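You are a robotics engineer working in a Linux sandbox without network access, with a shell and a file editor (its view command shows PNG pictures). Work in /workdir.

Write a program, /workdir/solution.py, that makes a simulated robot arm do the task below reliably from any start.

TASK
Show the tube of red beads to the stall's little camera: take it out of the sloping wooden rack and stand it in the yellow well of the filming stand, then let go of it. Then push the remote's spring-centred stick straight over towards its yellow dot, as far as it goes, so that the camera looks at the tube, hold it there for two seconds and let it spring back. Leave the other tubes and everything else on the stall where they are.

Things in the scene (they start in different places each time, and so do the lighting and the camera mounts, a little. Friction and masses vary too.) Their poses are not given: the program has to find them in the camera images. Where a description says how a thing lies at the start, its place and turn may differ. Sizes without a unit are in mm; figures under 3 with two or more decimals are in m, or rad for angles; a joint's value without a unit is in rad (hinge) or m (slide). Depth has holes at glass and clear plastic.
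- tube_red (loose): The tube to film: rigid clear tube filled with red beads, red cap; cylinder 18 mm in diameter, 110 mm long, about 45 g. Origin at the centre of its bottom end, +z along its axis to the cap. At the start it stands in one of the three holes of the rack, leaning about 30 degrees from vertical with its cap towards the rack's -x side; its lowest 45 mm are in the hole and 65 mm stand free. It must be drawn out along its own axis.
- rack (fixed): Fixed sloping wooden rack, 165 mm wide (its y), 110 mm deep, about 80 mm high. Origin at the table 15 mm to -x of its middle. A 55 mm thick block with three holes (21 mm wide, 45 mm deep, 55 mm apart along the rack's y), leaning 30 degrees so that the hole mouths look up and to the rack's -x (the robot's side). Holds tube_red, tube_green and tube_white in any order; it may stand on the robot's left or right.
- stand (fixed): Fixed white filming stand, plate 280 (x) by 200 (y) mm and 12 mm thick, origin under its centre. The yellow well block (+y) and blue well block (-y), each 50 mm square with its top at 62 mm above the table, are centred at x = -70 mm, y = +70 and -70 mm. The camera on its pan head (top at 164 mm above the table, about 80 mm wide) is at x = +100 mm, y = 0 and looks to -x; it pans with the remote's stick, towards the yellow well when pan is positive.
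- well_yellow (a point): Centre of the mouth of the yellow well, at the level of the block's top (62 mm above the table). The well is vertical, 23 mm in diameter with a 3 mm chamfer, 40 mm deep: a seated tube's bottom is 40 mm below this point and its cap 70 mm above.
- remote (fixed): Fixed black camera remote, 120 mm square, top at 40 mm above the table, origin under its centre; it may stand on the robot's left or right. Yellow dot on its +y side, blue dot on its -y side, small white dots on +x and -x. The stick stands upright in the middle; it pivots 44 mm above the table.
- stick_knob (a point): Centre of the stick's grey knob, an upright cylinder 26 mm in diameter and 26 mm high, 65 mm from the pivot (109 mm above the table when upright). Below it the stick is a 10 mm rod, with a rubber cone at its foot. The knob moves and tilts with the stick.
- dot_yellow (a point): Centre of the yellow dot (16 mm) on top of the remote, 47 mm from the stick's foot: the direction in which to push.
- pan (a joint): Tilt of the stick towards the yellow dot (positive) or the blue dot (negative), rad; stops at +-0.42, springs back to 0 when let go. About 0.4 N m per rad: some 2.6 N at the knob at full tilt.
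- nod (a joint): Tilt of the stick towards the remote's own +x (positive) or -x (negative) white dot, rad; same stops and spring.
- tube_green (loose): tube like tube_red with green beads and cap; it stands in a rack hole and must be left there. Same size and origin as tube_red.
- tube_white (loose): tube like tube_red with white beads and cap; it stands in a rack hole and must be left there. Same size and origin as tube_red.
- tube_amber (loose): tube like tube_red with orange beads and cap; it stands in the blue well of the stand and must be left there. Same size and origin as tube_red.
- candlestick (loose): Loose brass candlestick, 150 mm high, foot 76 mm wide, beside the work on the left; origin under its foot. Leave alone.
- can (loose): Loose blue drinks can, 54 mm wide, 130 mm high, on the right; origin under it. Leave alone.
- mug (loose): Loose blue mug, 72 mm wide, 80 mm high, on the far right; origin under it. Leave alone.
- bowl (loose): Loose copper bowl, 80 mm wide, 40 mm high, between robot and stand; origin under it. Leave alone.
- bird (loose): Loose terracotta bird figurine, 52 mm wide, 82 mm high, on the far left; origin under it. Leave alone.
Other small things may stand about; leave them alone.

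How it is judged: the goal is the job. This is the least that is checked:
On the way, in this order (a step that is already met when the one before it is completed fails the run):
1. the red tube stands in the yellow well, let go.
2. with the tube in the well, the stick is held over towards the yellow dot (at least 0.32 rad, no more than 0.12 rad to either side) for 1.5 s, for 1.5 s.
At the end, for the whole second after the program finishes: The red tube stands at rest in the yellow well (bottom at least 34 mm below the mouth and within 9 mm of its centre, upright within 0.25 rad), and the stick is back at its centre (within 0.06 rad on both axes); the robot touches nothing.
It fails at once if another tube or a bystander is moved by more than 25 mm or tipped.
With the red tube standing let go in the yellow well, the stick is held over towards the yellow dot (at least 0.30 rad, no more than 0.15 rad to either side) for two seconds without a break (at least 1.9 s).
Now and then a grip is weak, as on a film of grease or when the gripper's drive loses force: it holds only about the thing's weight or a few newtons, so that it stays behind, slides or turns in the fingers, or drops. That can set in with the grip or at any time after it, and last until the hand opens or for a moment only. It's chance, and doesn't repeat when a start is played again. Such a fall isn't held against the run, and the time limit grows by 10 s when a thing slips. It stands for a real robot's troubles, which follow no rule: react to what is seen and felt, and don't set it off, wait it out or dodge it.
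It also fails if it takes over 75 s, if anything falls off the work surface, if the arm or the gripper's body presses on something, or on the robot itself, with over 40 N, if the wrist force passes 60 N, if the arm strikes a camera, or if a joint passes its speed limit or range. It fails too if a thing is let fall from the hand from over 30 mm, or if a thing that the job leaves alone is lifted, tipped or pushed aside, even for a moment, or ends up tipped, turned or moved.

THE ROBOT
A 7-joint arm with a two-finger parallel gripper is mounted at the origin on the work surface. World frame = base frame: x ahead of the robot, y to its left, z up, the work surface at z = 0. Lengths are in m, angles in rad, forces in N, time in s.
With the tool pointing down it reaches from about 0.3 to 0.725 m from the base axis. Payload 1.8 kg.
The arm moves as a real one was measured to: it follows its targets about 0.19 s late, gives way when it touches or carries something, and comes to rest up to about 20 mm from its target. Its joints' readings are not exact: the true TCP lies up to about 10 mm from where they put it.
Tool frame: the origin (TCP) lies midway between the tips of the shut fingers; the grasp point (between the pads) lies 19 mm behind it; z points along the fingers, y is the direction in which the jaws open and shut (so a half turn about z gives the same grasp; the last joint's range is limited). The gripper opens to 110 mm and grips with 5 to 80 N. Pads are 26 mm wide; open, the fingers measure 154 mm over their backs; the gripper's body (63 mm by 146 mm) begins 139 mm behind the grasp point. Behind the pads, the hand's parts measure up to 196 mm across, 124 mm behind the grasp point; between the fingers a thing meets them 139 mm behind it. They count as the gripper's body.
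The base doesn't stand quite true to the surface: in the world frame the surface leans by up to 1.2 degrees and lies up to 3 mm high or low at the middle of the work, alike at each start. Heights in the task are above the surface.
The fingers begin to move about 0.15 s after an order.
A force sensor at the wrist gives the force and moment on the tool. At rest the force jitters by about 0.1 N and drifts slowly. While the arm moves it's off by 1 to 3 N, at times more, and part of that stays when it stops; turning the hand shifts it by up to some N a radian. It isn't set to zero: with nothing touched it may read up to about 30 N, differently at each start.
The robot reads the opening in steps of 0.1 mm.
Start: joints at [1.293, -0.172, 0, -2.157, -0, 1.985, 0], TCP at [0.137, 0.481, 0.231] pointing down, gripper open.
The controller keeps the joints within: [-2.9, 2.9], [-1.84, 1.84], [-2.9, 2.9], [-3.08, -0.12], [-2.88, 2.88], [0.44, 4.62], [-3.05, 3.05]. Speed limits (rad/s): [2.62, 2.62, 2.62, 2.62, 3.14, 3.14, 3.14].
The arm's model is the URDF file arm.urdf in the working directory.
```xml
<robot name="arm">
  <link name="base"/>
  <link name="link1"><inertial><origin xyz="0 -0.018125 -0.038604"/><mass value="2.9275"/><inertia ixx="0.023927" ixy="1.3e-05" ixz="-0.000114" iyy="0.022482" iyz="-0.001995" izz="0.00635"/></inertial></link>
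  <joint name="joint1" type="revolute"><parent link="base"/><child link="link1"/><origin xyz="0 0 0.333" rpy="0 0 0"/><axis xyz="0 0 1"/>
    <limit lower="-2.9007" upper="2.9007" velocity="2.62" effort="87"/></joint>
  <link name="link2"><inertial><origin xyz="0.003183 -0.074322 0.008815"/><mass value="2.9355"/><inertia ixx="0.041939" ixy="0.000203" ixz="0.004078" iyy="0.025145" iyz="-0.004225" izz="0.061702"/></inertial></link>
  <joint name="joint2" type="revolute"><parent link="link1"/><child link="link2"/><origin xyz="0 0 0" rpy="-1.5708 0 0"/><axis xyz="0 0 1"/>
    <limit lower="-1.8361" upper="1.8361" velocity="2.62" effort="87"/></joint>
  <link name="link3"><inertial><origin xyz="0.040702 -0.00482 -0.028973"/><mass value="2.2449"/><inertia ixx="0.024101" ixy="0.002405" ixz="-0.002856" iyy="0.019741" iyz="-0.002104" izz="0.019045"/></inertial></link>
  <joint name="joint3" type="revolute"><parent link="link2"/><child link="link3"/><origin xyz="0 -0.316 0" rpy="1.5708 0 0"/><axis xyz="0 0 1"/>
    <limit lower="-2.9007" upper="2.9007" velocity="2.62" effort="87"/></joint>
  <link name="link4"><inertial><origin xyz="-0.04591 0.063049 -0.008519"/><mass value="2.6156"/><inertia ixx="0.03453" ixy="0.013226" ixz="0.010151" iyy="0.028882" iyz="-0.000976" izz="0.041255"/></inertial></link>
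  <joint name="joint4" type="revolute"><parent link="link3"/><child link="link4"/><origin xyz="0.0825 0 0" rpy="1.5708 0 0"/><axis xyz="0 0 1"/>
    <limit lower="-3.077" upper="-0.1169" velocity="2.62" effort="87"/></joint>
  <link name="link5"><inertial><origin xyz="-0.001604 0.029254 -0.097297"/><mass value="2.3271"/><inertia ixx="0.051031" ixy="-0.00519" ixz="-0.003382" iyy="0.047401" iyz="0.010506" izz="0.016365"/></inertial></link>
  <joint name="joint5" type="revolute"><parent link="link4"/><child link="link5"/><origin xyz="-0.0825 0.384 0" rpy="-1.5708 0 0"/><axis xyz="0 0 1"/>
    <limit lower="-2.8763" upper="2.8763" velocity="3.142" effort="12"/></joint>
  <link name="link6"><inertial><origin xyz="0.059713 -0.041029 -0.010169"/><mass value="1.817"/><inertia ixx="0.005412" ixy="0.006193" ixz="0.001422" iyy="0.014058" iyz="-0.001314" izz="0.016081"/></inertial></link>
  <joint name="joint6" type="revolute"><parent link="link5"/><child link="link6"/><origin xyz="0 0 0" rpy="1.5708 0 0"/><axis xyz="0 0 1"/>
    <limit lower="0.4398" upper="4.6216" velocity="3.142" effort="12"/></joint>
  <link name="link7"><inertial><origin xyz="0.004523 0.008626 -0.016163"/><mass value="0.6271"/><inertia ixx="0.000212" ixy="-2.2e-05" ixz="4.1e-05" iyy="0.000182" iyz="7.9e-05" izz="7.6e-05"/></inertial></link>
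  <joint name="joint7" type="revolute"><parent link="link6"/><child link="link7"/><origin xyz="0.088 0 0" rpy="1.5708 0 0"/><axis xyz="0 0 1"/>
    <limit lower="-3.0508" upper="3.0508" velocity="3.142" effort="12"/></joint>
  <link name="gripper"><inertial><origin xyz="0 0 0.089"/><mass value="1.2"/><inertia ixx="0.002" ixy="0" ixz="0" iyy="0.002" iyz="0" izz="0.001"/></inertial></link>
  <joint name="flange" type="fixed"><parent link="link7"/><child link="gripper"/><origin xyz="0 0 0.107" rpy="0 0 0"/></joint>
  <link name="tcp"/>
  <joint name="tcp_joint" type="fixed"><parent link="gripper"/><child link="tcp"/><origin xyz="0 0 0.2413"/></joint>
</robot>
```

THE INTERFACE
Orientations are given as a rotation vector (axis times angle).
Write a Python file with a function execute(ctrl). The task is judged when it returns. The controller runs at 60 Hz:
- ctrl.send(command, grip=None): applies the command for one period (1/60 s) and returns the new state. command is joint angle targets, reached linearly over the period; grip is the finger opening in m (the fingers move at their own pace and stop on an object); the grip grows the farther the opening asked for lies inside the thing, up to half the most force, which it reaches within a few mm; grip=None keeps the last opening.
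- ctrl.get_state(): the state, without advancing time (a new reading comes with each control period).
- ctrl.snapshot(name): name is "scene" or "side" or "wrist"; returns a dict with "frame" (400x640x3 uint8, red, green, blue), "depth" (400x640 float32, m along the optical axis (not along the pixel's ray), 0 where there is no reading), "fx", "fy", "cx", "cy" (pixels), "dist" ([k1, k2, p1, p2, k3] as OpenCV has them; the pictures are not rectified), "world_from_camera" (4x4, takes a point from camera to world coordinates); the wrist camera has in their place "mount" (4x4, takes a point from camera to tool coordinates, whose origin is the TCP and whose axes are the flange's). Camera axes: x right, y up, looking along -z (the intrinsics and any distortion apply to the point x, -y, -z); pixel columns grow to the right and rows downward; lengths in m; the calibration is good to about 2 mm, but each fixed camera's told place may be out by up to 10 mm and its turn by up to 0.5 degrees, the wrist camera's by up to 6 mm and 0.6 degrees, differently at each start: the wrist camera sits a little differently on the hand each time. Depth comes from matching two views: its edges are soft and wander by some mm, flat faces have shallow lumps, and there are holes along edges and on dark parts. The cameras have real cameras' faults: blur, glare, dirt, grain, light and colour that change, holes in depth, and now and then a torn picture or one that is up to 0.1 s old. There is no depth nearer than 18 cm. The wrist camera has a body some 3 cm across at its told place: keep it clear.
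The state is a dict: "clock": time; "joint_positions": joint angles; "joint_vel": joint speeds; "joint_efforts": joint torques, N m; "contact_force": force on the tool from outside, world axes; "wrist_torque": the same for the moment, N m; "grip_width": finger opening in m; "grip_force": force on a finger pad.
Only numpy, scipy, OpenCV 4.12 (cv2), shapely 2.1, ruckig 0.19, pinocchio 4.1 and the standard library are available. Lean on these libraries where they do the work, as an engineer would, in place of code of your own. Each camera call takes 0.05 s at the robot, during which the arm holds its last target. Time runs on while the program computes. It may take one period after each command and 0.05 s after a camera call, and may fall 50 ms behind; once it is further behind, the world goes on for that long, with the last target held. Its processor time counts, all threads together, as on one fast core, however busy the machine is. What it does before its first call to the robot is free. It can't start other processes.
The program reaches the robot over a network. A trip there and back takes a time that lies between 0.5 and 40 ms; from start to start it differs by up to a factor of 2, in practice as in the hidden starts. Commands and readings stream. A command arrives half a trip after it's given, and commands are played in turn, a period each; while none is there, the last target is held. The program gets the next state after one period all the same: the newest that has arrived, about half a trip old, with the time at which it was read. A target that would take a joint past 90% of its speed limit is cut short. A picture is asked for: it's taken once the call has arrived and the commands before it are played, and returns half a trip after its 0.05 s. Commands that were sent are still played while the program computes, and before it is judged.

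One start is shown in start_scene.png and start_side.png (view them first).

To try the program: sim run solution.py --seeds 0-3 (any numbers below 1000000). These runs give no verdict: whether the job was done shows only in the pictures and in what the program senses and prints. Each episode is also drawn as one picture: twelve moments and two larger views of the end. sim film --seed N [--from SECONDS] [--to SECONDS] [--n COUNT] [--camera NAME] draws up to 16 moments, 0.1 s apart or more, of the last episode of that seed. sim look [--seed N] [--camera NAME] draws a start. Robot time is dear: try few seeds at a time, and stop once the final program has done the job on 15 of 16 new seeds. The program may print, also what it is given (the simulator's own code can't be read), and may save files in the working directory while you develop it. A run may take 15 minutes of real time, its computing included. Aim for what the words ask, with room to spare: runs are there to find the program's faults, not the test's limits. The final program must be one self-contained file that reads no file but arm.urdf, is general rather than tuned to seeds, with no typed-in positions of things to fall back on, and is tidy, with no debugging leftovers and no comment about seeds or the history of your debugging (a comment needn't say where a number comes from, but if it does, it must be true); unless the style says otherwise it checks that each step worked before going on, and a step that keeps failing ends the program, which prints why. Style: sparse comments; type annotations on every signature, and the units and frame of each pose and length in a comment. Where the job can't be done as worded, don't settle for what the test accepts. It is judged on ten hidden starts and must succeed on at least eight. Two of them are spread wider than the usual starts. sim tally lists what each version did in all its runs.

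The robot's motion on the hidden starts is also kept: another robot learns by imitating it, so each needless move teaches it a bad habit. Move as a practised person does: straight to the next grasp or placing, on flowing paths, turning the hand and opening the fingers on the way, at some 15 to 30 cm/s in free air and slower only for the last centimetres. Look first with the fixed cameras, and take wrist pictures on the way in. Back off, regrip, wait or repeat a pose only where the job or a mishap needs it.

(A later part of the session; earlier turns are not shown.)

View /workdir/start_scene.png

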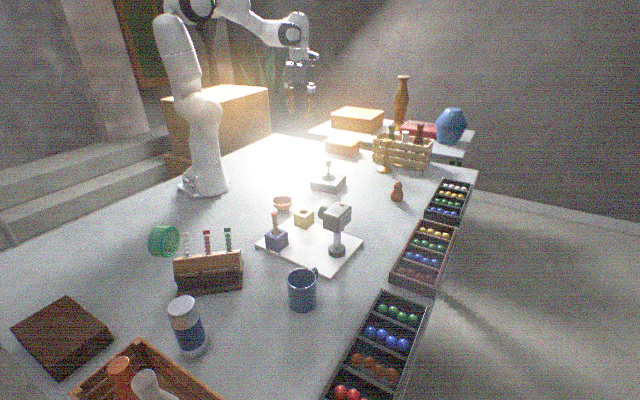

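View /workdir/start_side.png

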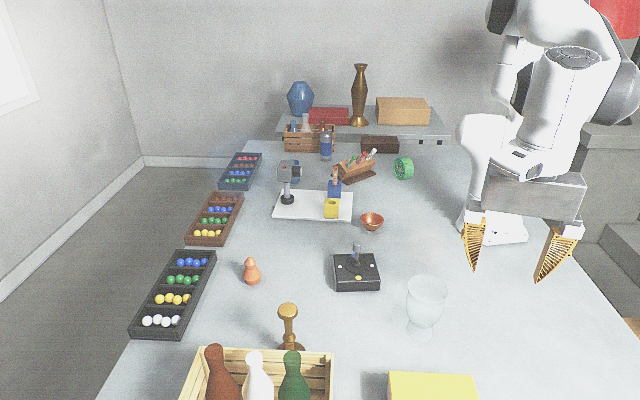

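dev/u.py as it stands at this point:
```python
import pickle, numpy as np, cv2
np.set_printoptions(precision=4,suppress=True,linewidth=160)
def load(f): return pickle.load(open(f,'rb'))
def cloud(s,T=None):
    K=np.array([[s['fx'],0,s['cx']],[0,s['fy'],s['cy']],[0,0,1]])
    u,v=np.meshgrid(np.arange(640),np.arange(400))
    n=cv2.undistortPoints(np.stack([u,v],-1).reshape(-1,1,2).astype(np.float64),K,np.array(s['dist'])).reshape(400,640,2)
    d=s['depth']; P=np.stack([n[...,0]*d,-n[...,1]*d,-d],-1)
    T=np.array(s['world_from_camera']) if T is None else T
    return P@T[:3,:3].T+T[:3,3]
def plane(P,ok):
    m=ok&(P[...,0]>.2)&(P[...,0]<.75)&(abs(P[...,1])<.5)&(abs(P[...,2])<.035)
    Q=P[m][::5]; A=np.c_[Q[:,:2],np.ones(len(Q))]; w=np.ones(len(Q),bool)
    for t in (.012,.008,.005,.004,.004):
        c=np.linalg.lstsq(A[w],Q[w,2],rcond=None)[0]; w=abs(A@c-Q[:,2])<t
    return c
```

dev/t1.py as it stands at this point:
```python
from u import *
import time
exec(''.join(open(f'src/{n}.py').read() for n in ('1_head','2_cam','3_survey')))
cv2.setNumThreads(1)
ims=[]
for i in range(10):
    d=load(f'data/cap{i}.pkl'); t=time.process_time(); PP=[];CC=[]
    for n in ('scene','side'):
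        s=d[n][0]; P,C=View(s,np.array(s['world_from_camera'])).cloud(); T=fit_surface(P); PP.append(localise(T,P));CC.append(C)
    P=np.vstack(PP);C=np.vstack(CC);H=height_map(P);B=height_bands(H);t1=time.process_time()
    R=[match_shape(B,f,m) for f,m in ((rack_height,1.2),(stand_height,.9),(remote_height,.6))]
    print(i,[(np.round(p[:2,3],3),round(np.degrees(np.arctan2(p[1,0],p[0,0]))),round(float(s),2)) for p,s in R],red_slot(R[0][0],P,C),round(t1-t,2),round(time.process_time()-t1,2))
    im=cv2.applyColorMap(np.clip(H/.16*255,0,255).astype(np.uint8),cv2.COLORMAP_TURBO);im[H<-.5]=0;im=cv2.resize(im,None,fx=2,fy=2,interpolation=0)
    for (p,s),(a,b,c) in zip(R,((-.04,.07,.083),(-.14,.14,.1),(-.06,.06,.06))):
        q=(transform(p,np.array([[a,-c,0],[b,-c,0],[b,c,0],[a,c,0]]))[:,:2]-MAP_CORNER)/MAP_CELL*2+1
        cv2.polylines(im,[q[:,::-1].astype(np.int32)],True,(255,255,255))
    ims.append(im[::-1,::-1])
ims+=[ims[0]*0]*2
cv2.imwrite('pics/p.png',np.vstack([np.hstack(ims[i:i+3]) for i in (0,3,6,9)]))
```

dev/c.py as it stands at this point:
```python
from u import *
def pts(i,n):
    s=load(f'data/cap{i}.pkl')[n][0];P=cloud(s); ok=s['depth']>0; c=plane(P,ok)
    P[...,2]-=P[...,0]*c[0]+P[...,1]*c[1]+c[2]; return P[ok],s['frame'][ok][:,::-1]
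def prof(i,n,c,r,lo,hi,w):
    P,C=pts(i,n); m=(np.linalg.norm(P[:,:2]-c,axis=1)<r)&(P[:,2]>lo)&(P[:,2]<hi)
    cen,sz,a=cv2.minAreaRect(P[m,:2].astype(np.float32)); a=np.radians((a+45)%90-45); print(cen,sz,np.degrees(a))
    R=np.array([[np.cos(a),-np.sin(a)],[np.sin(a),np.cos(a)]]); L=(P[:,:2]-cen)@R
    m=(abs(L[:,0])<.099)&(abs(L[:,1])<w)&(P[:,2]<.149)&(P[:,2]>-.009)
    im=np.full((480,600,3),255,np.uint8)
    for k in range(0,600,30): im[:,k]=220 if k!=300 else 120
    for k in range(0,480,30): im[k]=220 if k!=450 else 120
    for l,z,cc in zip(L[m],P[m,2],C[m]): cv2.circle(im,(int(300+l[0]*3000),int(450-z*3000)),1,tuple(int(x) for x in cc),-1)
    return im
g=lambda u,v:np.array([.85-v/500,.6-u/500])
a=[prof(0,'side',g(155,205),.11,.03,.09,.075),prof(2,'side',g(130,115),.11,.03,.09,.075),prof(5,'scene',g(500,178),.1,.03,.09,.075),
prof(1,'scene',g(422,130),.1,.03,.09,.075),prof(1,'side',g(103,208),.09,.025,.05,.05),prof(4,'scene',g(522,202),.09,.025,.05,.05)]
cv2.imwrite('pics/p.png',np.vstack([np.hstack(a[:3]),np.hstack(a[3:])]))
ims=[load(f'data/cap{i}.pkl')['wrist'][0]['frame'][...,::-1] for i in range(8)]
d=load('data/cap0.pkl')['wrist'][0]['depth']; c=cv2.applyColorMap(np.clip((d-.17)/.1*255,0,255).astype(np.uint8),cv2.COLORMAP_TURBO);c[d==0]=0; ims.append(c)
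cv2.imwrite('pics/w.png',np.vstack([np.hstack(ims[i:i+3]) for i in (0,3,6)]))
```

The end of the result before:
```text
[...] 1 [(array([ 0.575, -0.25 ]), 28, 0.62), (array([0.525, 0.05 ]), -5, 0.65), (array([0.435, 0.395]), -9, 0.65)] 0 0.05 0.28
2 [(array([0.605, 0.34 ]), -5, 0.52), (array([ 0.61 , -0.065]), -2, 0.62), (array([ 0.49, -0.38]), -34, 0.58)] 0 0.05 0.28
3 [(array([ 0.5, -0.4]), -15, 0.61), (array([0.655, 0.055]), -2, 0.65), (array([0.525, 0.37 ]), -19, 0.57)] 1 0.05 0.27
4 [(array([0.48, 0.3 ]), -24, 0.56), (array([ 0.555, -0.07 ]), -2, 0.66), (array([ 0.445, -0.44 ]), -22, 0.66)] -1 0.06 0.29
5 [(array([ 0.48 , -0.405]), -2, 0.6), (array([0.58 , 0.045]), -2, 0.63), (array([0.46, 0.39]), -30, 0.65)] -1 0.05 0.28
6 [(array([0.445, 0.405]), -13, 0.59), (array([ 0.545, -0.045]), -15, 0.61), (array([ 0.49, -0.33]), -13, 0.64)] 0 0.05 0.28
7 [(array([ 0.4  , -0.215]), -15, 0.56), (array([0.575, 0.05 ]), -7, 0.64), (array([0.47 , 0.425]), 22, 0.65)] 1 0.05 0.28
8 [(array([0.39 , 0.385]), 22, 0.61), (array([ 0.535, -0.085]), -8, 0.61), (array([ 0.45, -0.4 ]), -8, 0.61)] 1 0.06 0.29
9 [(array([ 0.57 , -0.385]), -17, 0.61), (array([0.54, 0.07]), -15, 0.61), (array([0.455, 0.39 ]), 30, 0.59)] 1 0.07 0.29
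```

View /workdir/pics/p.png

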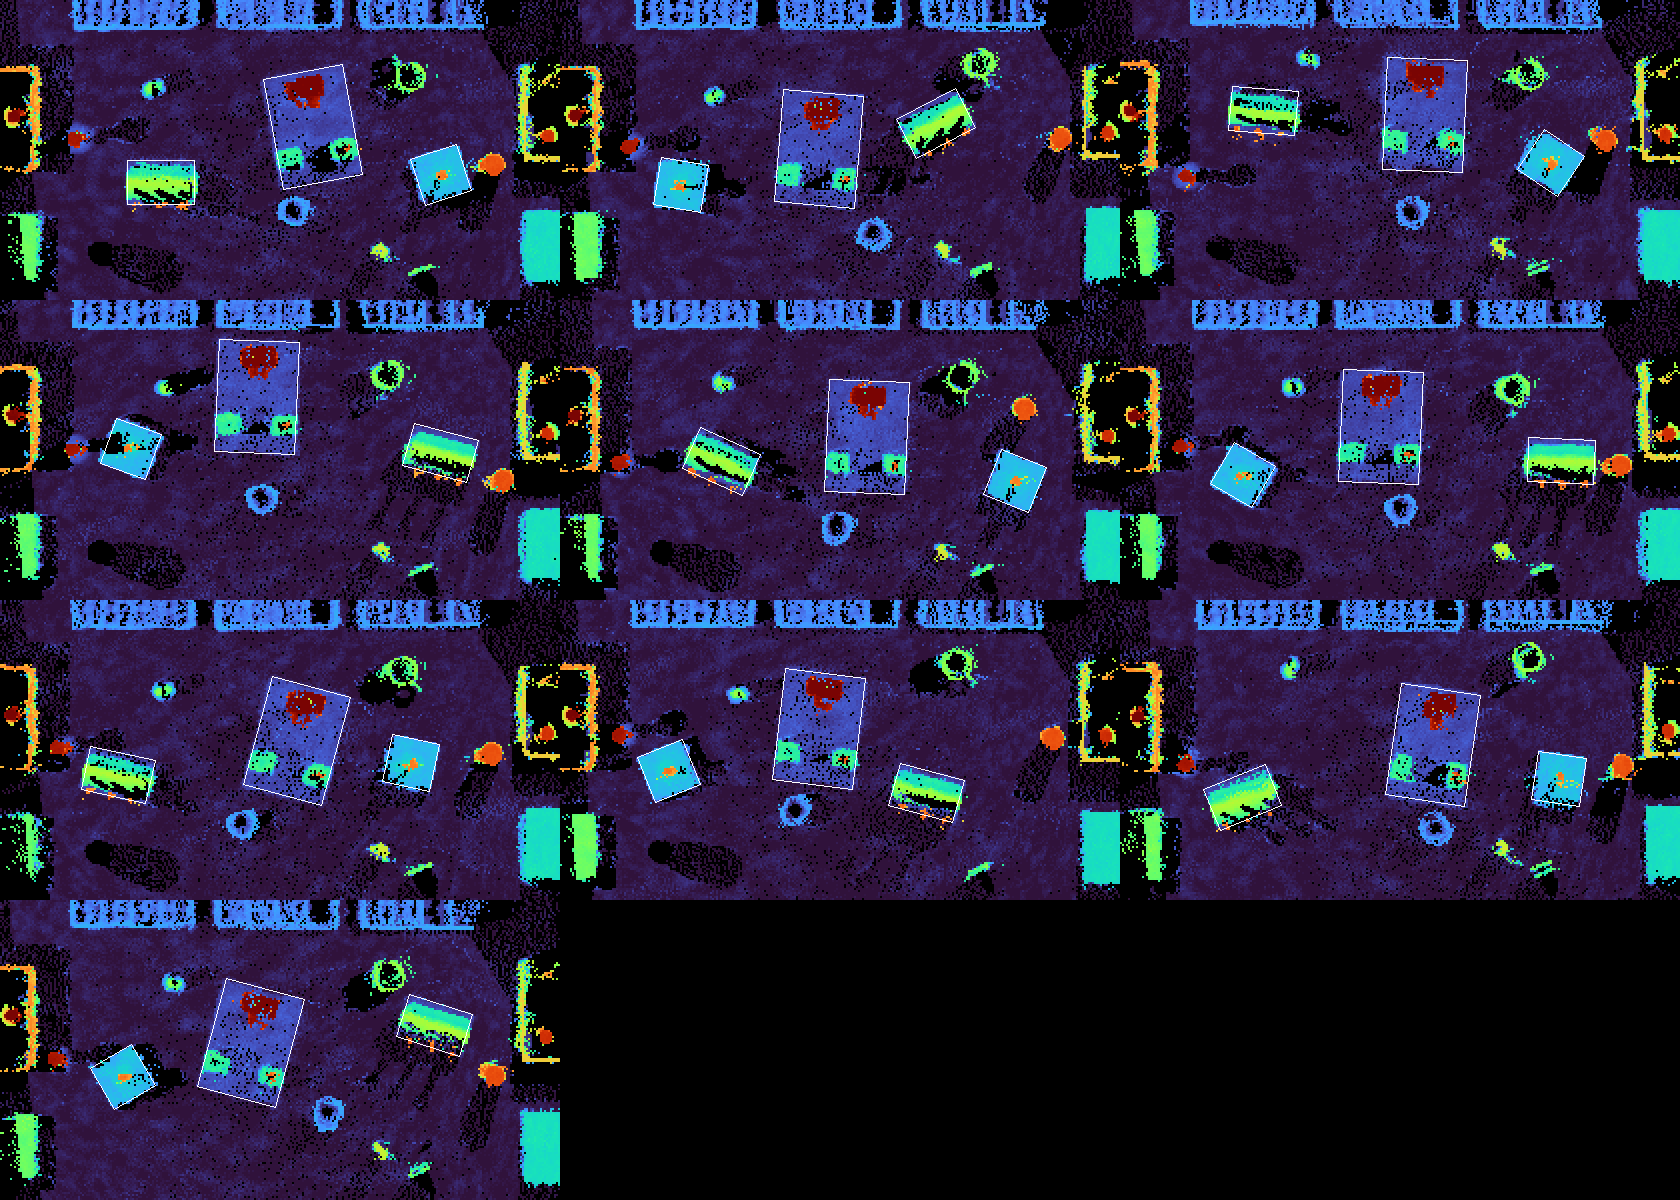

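```bash
cd /workdir; cat > src/5_arm.py <<'E'
# ---------------------------------------------------------------- the arm

class Kinematics:
    """Between joint angles (rad) and TCP poses (m, table frame)."""

    def __init__(self) -> None:
        self.model = pin.buildModelFromUrdf("arm.urdf")
        self.data, self.tcp = self.model.createData(), self.model.getFrameId("tcp")
        self.low, self.high = self.model.lowerPositionLimit + 0.06, self.model.upperPositionLimit - 0.06
        self.high[3] = -0.55  # keeps the elbow short of straight
        self.base = np.eye(4)  # m, table frame

    def forward(self, joints: Array) -> Array:
        pin.framesForwardKinematics(self.model, self.data, joints)
        return self.base @ self.data.oMf[self.tcp].homogeneous

    def jacobian(self, joints: Array) -> Array:
        local = pin.computeFrameJacobian(self.model, self.data, joints, self.tcp, pin.LOCAL_WORLD_ALIGNED)
        return np.vstack([self.base[:3, :3] @ local[:3], self.base[:3, :3] @ local[3:]])

    def error(self, joints: Array, pose: Array) -> Array:
        """Shift (m) and turn (rad) from the TCP at these joints to the pose."""
        now = self.forward(joints)
        return np.r_[pose[:3, 3] - now[:3, 3], pin.log3(pose[:3, :3] @ now[:3, :3].T)]

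    def inverse(self, joints: Array, pose: Array, steps: int = 2) -> Array:
        """Damped least-squares steps towards the pose, sparing the upper arm's twist."""
        freedom = np.array([1, 1, 0.5, 1, 1, 1, 1])
        for _ in range(steps):
            jacobian = self.jacobian(joints)
            spread = (jacobian * freedom).T
            step = spread @ np.linalg.solve(jacobian @ spread + 1e-4 * np.eye(6), self.error(joints, pose))
            joints = np.clip(joints + step * min(1, 0.2 / (np.abs(step).max() + 1e-9)), self.low, self.high)
        return joints


class Stroke:
    """A jerk-limited move between two poses (m). Strokes that overlap in time add up to a flowing path."""

    def __init__(self, start: Array, end: Array, speed: float, sweep: bool) -> None:
        self.start, self.end, self.sweep, self.time = start[:3, 3], end[:3, 3], sweep, 0.0
        self.turn = pin.log3(end[:3, :3] @ start[:3, :3].T)
        path = np.array([self.offset(share) for share in np.linspace(0, 1, 6)])
        length = max(np.linalg.norm(np.diff(path, axis=0), axis=1).sum(), 0.3 * np.linalg.norm(self.turn), 1e-4)
        limits = ruckig.InputParameter(1)
        limits.current_position, limits.target_position = [0.0], [length]
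        limits.max_velocity, limits.max_acceleration, limits.max_jerk = [speed], [0.7], [5.0]
        self.length, self.profile = length, ruckig.Trajectory(1)
        ruckig.Ruckig(1).calculate(limits, self.profile)

    @property
    def time_left(self) -> float:
        return self.profile.duration - self.time

    def offset(self, share: float) -> Array:
        """Displacement (m) at a share of the way; a sweep curves round the robot's base."""
        point = self.start + share * (self.end - self.start)
        if self.sweep:
            first, last = complex(*self.start[:2]), complex(*self.end[:2])
            around = first * (last / first) ** share
            point[:2] = around.real, around.imag
        return point - self.start

    def apply(self, pose: Array) -> Array:
        share = self.profile.at_time(min(self.time, self.profile.duration))[0][0] / self.length
        return make_pose(pin.exp3(share * self.turn) @ pose[:3, :3], pose[:3, 3] + self.offset(share))


E
cat > dev/rec.py <<'E'

import pickle as _pk
class _Rec:
    def __init__(s,c): s.c=c; s.log=[]; s.shots=[]
    def send(s,q,grip=None):
        st=s.c.send(q,grip); s.log.append((np.array(q),grip,st)); return st
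    def get_state(s): return s.c.get_state()
    def snapshot(s,n):
        a=s.c.get_state(); r=s.c.snapshot(n); s.shots.append((n,r,a,s.c.get_state(),len(s.log))); return r
_ex=execute
def execute(ctrl):
    r=_Rec(ctrl)
    try: _ex(r)
    finally:
        fn='data/r_%d.pkl'%(int(abs(r.shots[0][1]['world_from_camera'][0][3])*1e7))
        _pk.dump(dict(log=r.log,shots=r.shots,dbg=globals().get('DBG')),open(fn,'wb')); print('FILE',fn)
E
cat > dev/run.sh <<'E'
#!/bin/bash
# usage: run.sh prog seeds
cd /workdir; sim run $1 --seeds $2 $3 > /tmp/out.txt 2>&1
awk '/^seed/{s=$2;sub(":","",s)} /FILE/{system("mv "$2" data/run"s".pkl");next} {print}' /tmp/out.txt
E
chmod +x dev/run.sh
cat > dev/ex1.py <<'E'
def execute(ctrl):
    k=Kinematics(); PP=[];CC=[];TT=[]
    for n in ('scene','side'):
        s=ctrl.snapshot(n); P,C=View(s,np.array(s['world_from_camera'])).cloud(); T=fit_surface(P); PP.append(localise(T,P));CC.append(C);TT.append(T)
    ctrl.snapshot('wrist')
    P=np.vstack(PP);C=np.vstack(CC);B=height_bands(height_map(P))
    rack,stand,rem=[match_shape(B,f,m)[0] for f,m in ((rack_height,1.2),(stand_height,.9),(remote_height,.6))]
    slot=red_slot(rack,P,C)
    q=np.array(ctrl.get_state()['joint_positions']); pose=k.forward(q)
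    def go(T,v,sw,g,wait=.8):
        nonlocal q,pose
        s=Stroke(pose,T,v,sw)
        while s.time_left>-wait:
            s.time+=PERIOD; q=k.inverse(q,s.apply(pose)); ctrl.send(q,g)
        pose=T; ctrl.snapshot('wrist')
    D=np.diag([1.,-1,-1])
    cap=transform(rack,RACK_CAP+[0,slot*.055,0]); ax=rack[:3,:3]@[-np.sin(RACK_LEAN),0,np.cos(RACK_LEAN)]
    R=rack[:3,:3]@pin.exp3(np.array([0,-np.radians(20),0]))@D
    go(make_pose(R,cap+.11*ax),.28,True,.036)
    go(make_pose(R,cap+.07*ax),.1,False,.036)
    go(make_pose(R,cap+.04*ax),.05,False,.036)
    go(make_pose(R,cap+.11*ax),.1,False,.036,0)
    R=stand[:3,:3]@pin.exp3(np.array([0,np.radians(12),0]))@D
    w=transform(stand,WELL_MOUTH)
    go(make_pose(R,w+.15*UP),.28,True,.018)
    go(make_pose(R,w+.11*UP),.1,False,.018)
    for d in ([.004,0,0],[-.004,0,0],[0,.004,0],[0,-.004,0]): go(shifted(pose,np.array(d)),.05,False,.018,.6)
    go(make_pose(R,w+.15*UP),.1,False,.018,0)
    R=rem[:3,:3]@D
    go(make_pose(R,transform(rem,np.array([0,-.035,.2]))),.28,True,0.)
    go(make_pose(R,transform(rem,np.array([0,-.035,.15]))),.1,False,0.)
E
cat src/1* src/2* src/3* src/5* dev/ex1.py dev/rec.py > dev/p.py; dev/run.sh dev/p.py 0-1
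cat >> dev/u.py <<'E'
def plot(series,t,W=1800,H=170):
    rows=[]
    for name,Y in series:
        Y=np.array(Y).reshape(len(t),-1); im=np.full((H,W,3),255,np.uint8); lo,hi=Y.min(),Y.max(); hi+=1e-9
        X=((t-t[0])/(t[-1]-t[0])*(W-1))
        for s in range(int(t[0])+1,int(t[-1])+1):
            x=int((s-t[0])/(t[-1]-t[0])*(W-1)); im[:,x]=225; cv2.putText(im,str(s),(x,H-3),0,.4,(0,0,0))
        if lo<0<hi: im[int((hi)/(hi-lo)*(H-1))]=180
        for y,c in zip(Y.T,[(0,0,220),(0,160,0),(220,0,0),(0,0,0),(200,0,200),(0,180,200),(200,200,0)]):
            cv2.polylines(im,[np.c_[X,(hi-y)/(hi-lo)*(H-1)].astype(np.int32)],False,c)
        cv2.putText(im,f'{name} [{lo:.2f},{hi:.2f}]',(5,15),0,.5,(0,0,0)); im[-1]=0; rows.append(im)
    return np.vstack(rows)
def tile(ims,n):
    ims=list(ims)+[ims[0]*0]*(-len(ims)%n); return np.vstack([np.hstack(ims[i:i+n]) for i in range(0,len(ims),n)])
def dcol(d,lo=.17,hi=.5):
    c=cv2.applyColorMap(np.clip((d-lo)/(hi-lo)*255,0,255).astype(np.uint8),cv2.COLORMAP_TURBO);c[d==0]=0; return c
E
cat > dev/t2.py <<'E'
from u import *
import sys
exec(''.join(open(f'src/{n}.py').read() for n in ('1_head','2_cam','5_arm')))
d=load(f'data/run{sys.argv[1]}.pkl');k=Kinematics();L=d['log']
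t=np.array([l[2]['clock'] for l in L]);c=np.array([l[0] for l in L]);q=np.array([l[2]['joint_positions'] for l in L])
cd=np.array([np.interp(t-.19,t,c[:,j]) for j in range(7)]).T
e=np.array([k.error(a,k.forward(b)) for a,b in zip(q,cd)])
v=np.gradient(cd,t,axis=0)
cv2.imwrite('pics/p.png',plot([('pos',e[:,:3]*1e3),('rot',e[:,3:]*1e3)]+[(f'j{j+1} err mrad, v*20',np.c_[(cd-q)[:,j]*1e3,v[:,j]*20]) for j in range(7)]+[('F',[l[2]['contact_force']-L[0][2]['contact_force'] for l in L])],t,H=140))
S=[s[1] for s in d['shots'] if s[0]=='wrist']; ims=[]
for g in ((1,2,3),(5,6,12)): ims+=[S[i]['frame'][...,::-1] for i in g]+[dcol(S[i]['depth']) for i in g]
cv2.imwrite('pics/w.png',tile(ims,3))
E
python3 dev/t2.py 0
```

View /workdir/pics/p.png

View /workdir/pics/w.png

```text
seed 0: ran (22.86 s, 0.51 s of it while the program computed)
  peaks (forces smoothed over 0.04 s; joint_speed as a share of its limit): {'wrist_N': 2.15, 'joint_speed': 0.35}
  printed:
seed 1: ran (24.17 s, 0.47 s of it while the program computed)
  peaks (forces smoothed over 0.04 s; joint_speed as a share of its limit): {'wrist_N': 2.25, 'joint_speed': 0.43}
  printed:
seed 0 drawn, picture: /workdir/pics/film_12_0.png
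seed 1 drawn, picture: /workdir/pics/film_12_1.png
2 run
```

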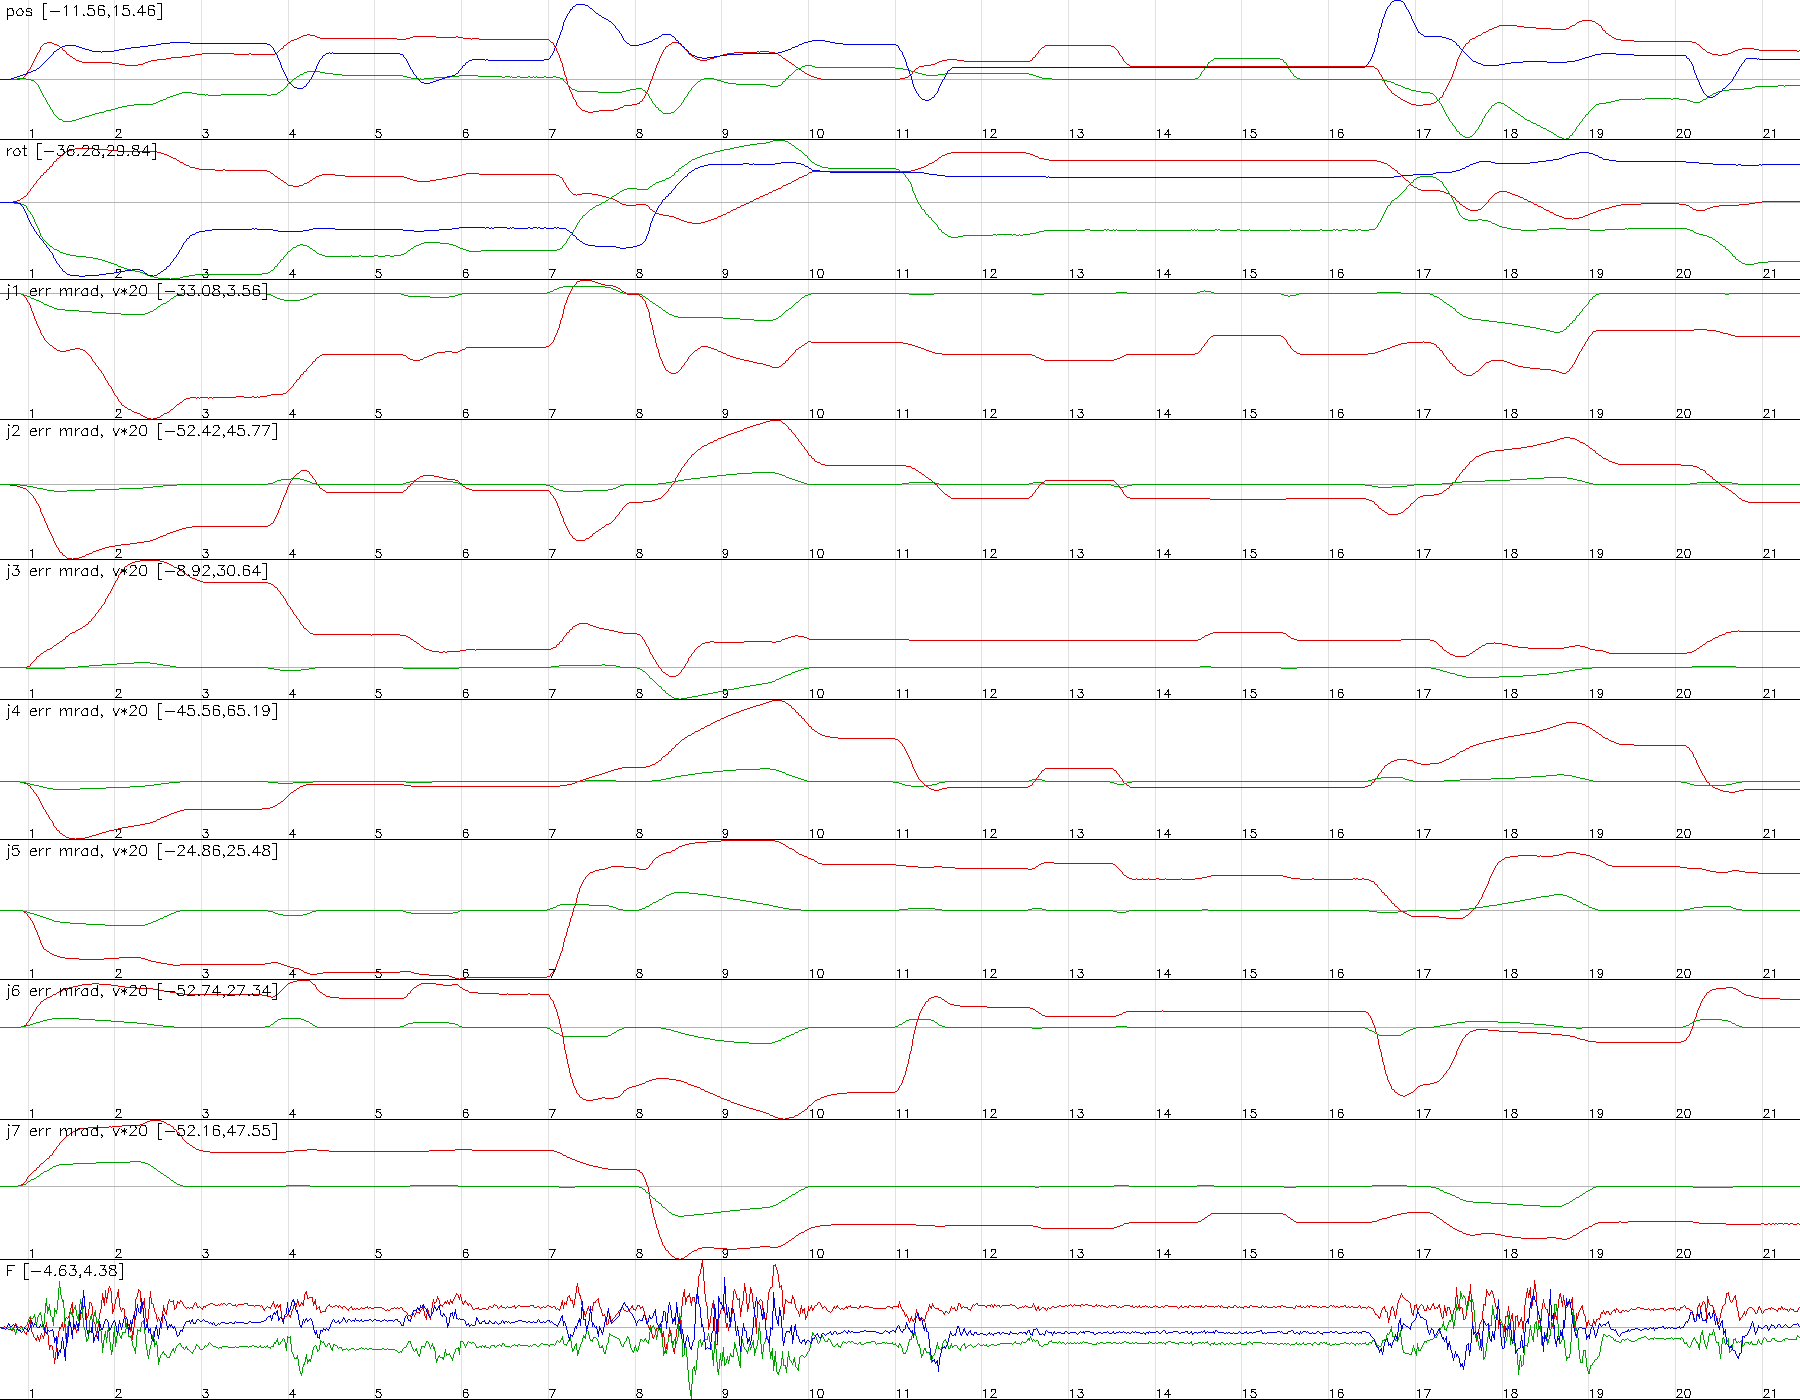

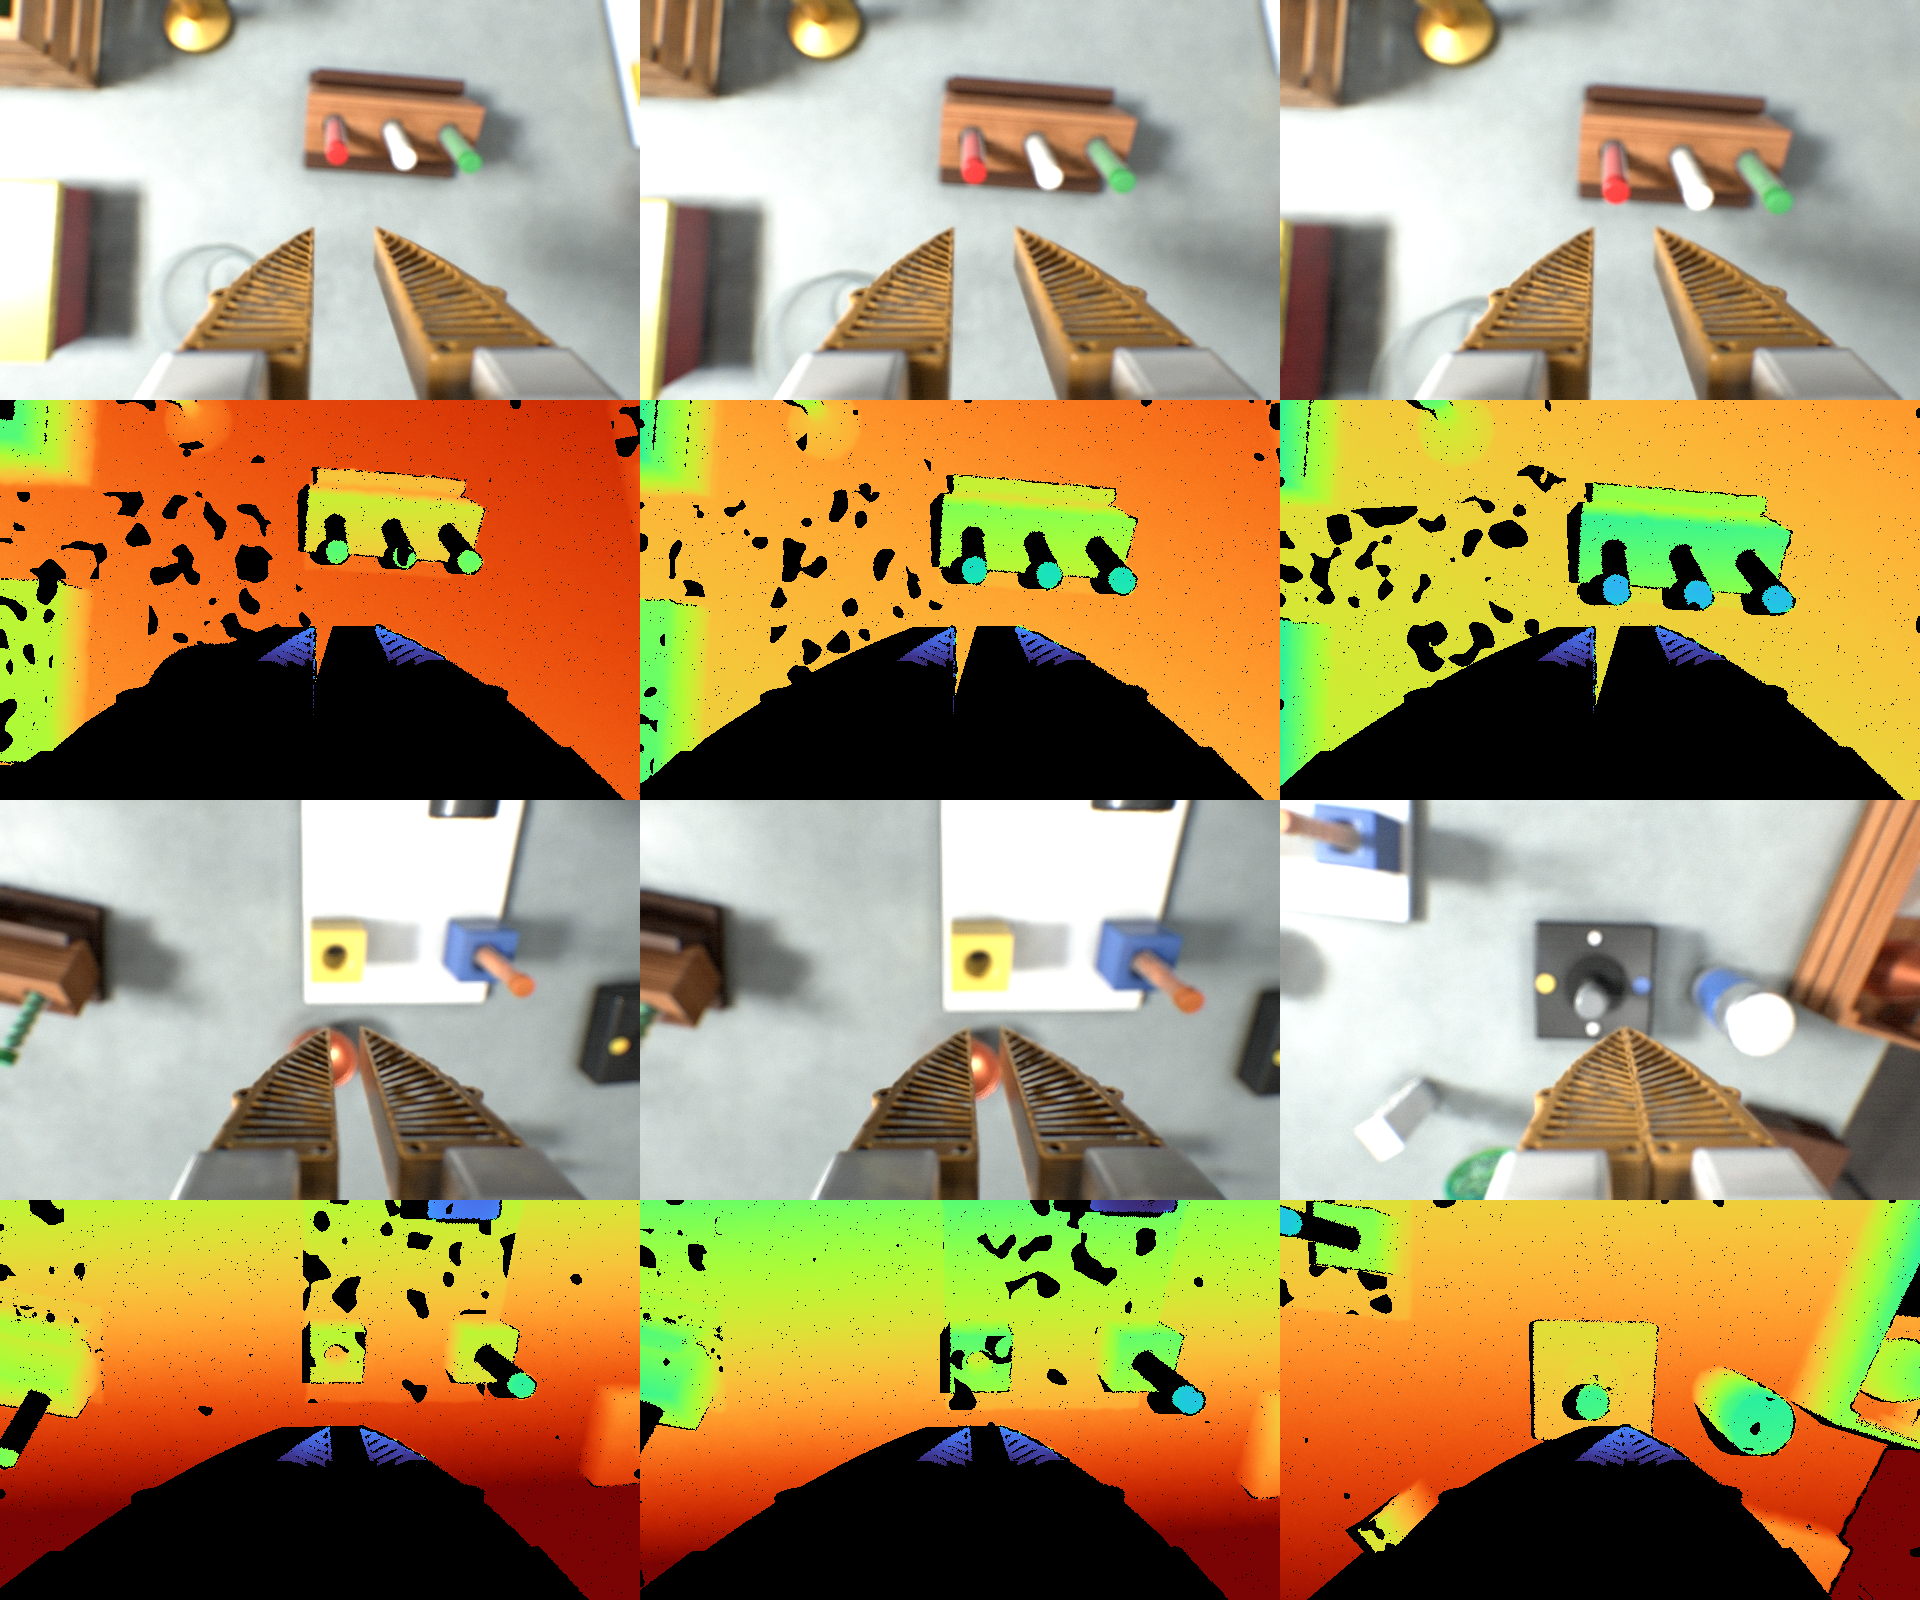

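```bash
cd /workdir; cp data/run0.pkl data/ex0.pkl; cp data/run1.pkl data/ex1.pkl; cat > dev/id.py <<'E'
from u import *
exec(''.join(open(f'src/{n}.py').read() for n in ('1_head','2_cam','5_arm')))
from scipy.signal import savgol_filter as sg
k=Kinematics()
for f in (0,1):
  L=load(f'data/ex{f}.pkl')['log']
  t0=np.array([l[2]['clock'] for l in L]); t=np.arange(t0[0],t0[-1],1/60)
  I=lambda A,dl=0:np.array([np.interp(t-dl,t0,a) for a in np.array(A).T]).T
  q=I([l[2]['joint_positions'] for l in L]);v=I([l[2]['joint_vel'] for l in L]);tau=I([l[2]['joint_efforts'] for l in L])
  v=sg(q,7,3,deriv=1,delta=1/60,axis=0);a=sg(q,11,3,deriv=2,delta=1/60,axis=0)
  g=np.array([pin.computeGeneralizedGravity(k.model,k.data,x).copy() for x in q]); dyn=np.array([pin.rnea(k.model,k.data,x,y,z).copy() for x,y,z in zip(q,v,a)])-g
  J=[k.jacobian(x) for x in q]
  for dl in (0,.017,.033,.05,.067):
    e=I([l[0] for l in L],dl)-q
    A=np.array([np.c_[np.diag(ee),j[:3].T@j[:3]@ee,j[3:].T@j[3:]@ee,-np.diag(vv),-j[:3].T@j[:3]@vv,-j[3:].T@j[3:]@vv,np.eye(7)] for ee,vv,j in zip(e,v,J)])
    x=np.linalg.lstsq(A.reshape(-1,A.shape[2]),(tau-g).ravel(),rcond=None)[0]; print(dl,np.round(x,1),np.std(A@x-(tau-g),axis=0))
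    # homogeneous: K e - D v - fc sgn - b = dyn, on moving samples, with Kx fixed
    mv=abs(v)>.02; B=np.concatenate([A,np.array([-np.diag(np.sign(vv)) for vv in v]),-dyn[...,None],-a[...,None]],2)
    y=-B[...,7]*400; B2=np.delete(B,7,2); x=np.linalg.lstsq(B2[mv],y[mv],rcond=None)[0]; print('   H',np.round(x,2),np.std((B2@x-y)[mv]))
  if f==0: cv2.imwrite('pics/p.png',plot([(f'j{j+1} tau-g, v',np.c_[(tau-g)[:,j],v[:,j]]) for j in range(7)],t,H=140))
E
python3 dev/id.py
```

View /workdir/pics/p.png

```text
0 [ 43.7  34.7  53.6  27.9  32.   20.8  16.4 141.3  -2.8   9.9   6.1  10.    7.1   5.3   3.1   3.1  22.8  -0.5  -0.6  -0.8  -0.7   0.5   0.1   0.1  -0. ] [0.4111 0.3934 0.4011 0.378  0.1765 0.214  0.2414]
   H [  1.22  25.79  22.55 -19.17  81.9   51.62  18.72  -4.32  -1.21   4.48   3.5   -3.03  14.43   6.85   3.49  71.57  -0.14   0.34   1.28   0.18  -1.29   0.48
   0.27   0.21   0.96   0.83   0.64   0.06   2.03   1.98   0.37   1.53   0.34] 0.4544545759676037
0.017 [ 47.4  38.6  57.2  28.7  32.2  22.7  18.5 161.2  -4.    9.9   6.8   9.8   7.1   4.9   3.2   3.3  24.4  -0.7  -0.5  -0.7  -0.7   0.4   0.1   0.1   0. ] [0.3886 0.3529 0.3864 0.3565 0.1678 0.1993 0.2201]
   H [ 10.34  29.19  32.71 -18.82  87.6   55.34  20.44  -3.49   0.54   5.22   4.74  -2.81  14.16   6.94   3.53  65.37   0.09   0.4    1.32   0.05  -1.29   0.48
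   0.3    0.21   1.02   0.86   0.71   0.11   2.13   2.04   0.42   1.43   0.32] 0.3991630611937504
0.033 [ 50.3  42.6  60.4  29.   32.1  24.4  20.5 182.4  -5.3   9.7   7.4   9.4   7.    4.5   3.3   3.4  25.7  -0.8  -0.5  -0.7  -0.8   0.3   0.1   0.1   0. ] [0.3726 0.3126 0.3753 0.3391 0.1629 0.1912 0.1998]
   H [ 17.34  32.12  40.83 -19.25  90.88  57.81  20.51  -3.02   1.63   5.73   5.43  -2.79  13.41   6.72   3.25  59.63   0.22   0.44   1.36  -0.07  -1.28   0.48
   0.32   0.21   1.06   0.88   0.76   0.14   2.18   2.08   0.41   1.34   0.28] 0.3558962199487483
0.05 [ 52.4  47.1  63.4  28.8  31.8  26.1  22.5 206.8  -6.7   9.2   8.    8.8   6.7   4.    3.3   3.4  26.8  -1.   -0.4  -0.6  -0.8   0.3   0.1   0.1   0. ] [0.3649 0.2699 0.3682 0.3255 0.1605 0.1909 0.1787]
   H [ 22.14  35.12  47.55 -20.24  90.35  59.29  18.33  -3.13   2.11   6.12   5.64  -2.86  11.93   6.21   2.61  53.7    0.21   0.45   1.4   -0.17  -1.27   0.46
   0.34   0.21   1.08   0.91   0.8    0.16   2.16   2.08   0.34   1.23   0.21] 0.32134004874397776
0.067 [ 53.2  51.8  65.9  28.2  31.3  27.5  24.4 231.8  -8.2   8.4   8.6   8.    6.4   3.5   3.1   3.4  27.3  -1.1  -0.4  -0.5  -0.8   0.2   0.1   0.1   0. ] [0.3706 0.2331 0.3687 0.3193 0.1599 0.1991 0.1588]
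   H [ 23.5   38.42  52.52 -21.1   83.51  59.86  13.35  -4.19   1.93   6.42   5.42  -2.85   9.67   5.5    1.65  47.95   0.04   0.43   1.42  -0.27  -1.24   0.43
   0.34   0.19   1.08   0.94   0.81   0.19   2.01   2.05   0.19   1.12   0.12] 0.299199393616172
0 [ 78.5  34.7 103.4  40.7  24.7  11.4   5.4  84.7  18.1  15.3   4.7  17.6   6.9   1.9   1.6   0.9  10.1   4.   -0.2  -0.7  -1.    0.6   0.    0.    0. ] [0.4143 0.451  0.3912 0.4382 0.1906 0.1721 0.0687]
   H [-40.44  13.41 -65.39   5.63  69.13  41.66  23.63  14.12  -7.9    2.4  -10.46  -1.81   8.33   5.74   4.45  67.14   2.9   -0.06   1.3    0.73  -1.26   0.28
   0.16  -0.03   0.47   0.56   0.4    0.67   2.18   1.85   0.91   1.21   0.48] 0.5469276480821745
0.017 [ 89.2  37.2 116.4  40.7  25.7  12.6   6.2  96.3  17.7  16.    5.3  18.    6.5   1.9   1.8   1.   10.8   3.6  -0.1  -0.6  -1.1   0.5   0.    0.    0. ] [0.4024 0.4307 0.3752 0.4207 0.1711 0.1448 0.0573]
   H [-24.62  16.3  -47.87   8.45  76.31  46.71  25.96  16.58  -4.86   3.22  -7.02  -1.03   8.8    6.02   4.48  61.17   3.19   0.07   1.36   0.57  -1.29   0.3
   0.19  -0.02   0.54   0.6    0.37   0.71   2.28   1.98   1.01   1.2    0.43] 0.5018964323057613
0.033 [100.8  39.6 130.3  40.3  26.4  13.7   7.  108.4  17.2  16.7   5.9  18.2   6.    1.8   1.9   1.   11.3   3.2  -0.   -0.6  -1.2   0.5   0.   -0.    0. ] [0.3966 0.4119 0.3633 0.4077 0.1549 0.1207 0.0471]
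   H [ -9.9   18.74 -31.99  10.8   81.36  50.05  26.3   18.13  -2.43   3.92  -4.31  -0.46   8.79   5.94   4.15  55.55   3.24   0.19   1.4    0.43  -1.31   0.3
   0.21  -0.01   0.6    0.63   0.34   0.75   2.34   2.05   1.04   1.18   0.36] 0.4663393398254184
0.05 [114.5  42.2 146.4  39.6  26.7  14.6   7.9 122.3  16.6  17.1   6.4  18.    5.4   1.6   1.9   1.   11.7   2.8   0.1  -0.5  -1.3   0.4   0.   -0.    0. ] [0.3993 0.3938 0.356  0.3988 0.1413 0.0998 0.0377]
   H [  3.97  21.04 -17.84  12.85  83.15  51.89  24.    18.69  -0.55   4.6   -2.27  -0.02   8.12   5.51   3.4   49.63   3.05   0.31   1.44   0.3   -1.32   0.3
   0.22   0.     0.66   0.64   0.31   0.79   2.33   2.07   0.98   1.15   0.26] 0.43740946814670184
0.067 [128.7  44.7 163.2  38.4  26.7  15.3   8.7 136.8  16.   17.2   6.8  17.4   4.6   1.2   1.8   1.   11.7   2.4   0.2  -0.5  -1.4   0.4   0.   -0.    0. ] [0.4141 0.3798 0.3572 0.3957 0.1322 0.0885 0.0312]
   H [13.33 23.04 -9.73 14.32 79.22 52.43 18.93 17.98  0.35  5.16 -1.35  0.23  6.63  4.87  2.37 43.84  2.64  0.39  1.47  0.23 -1.33  0.27  0.22  0.01  0.68  0.64
  0.29  0.83  2.21  2.04  0.83  1.09  0.15] 0.4182474004055138
```

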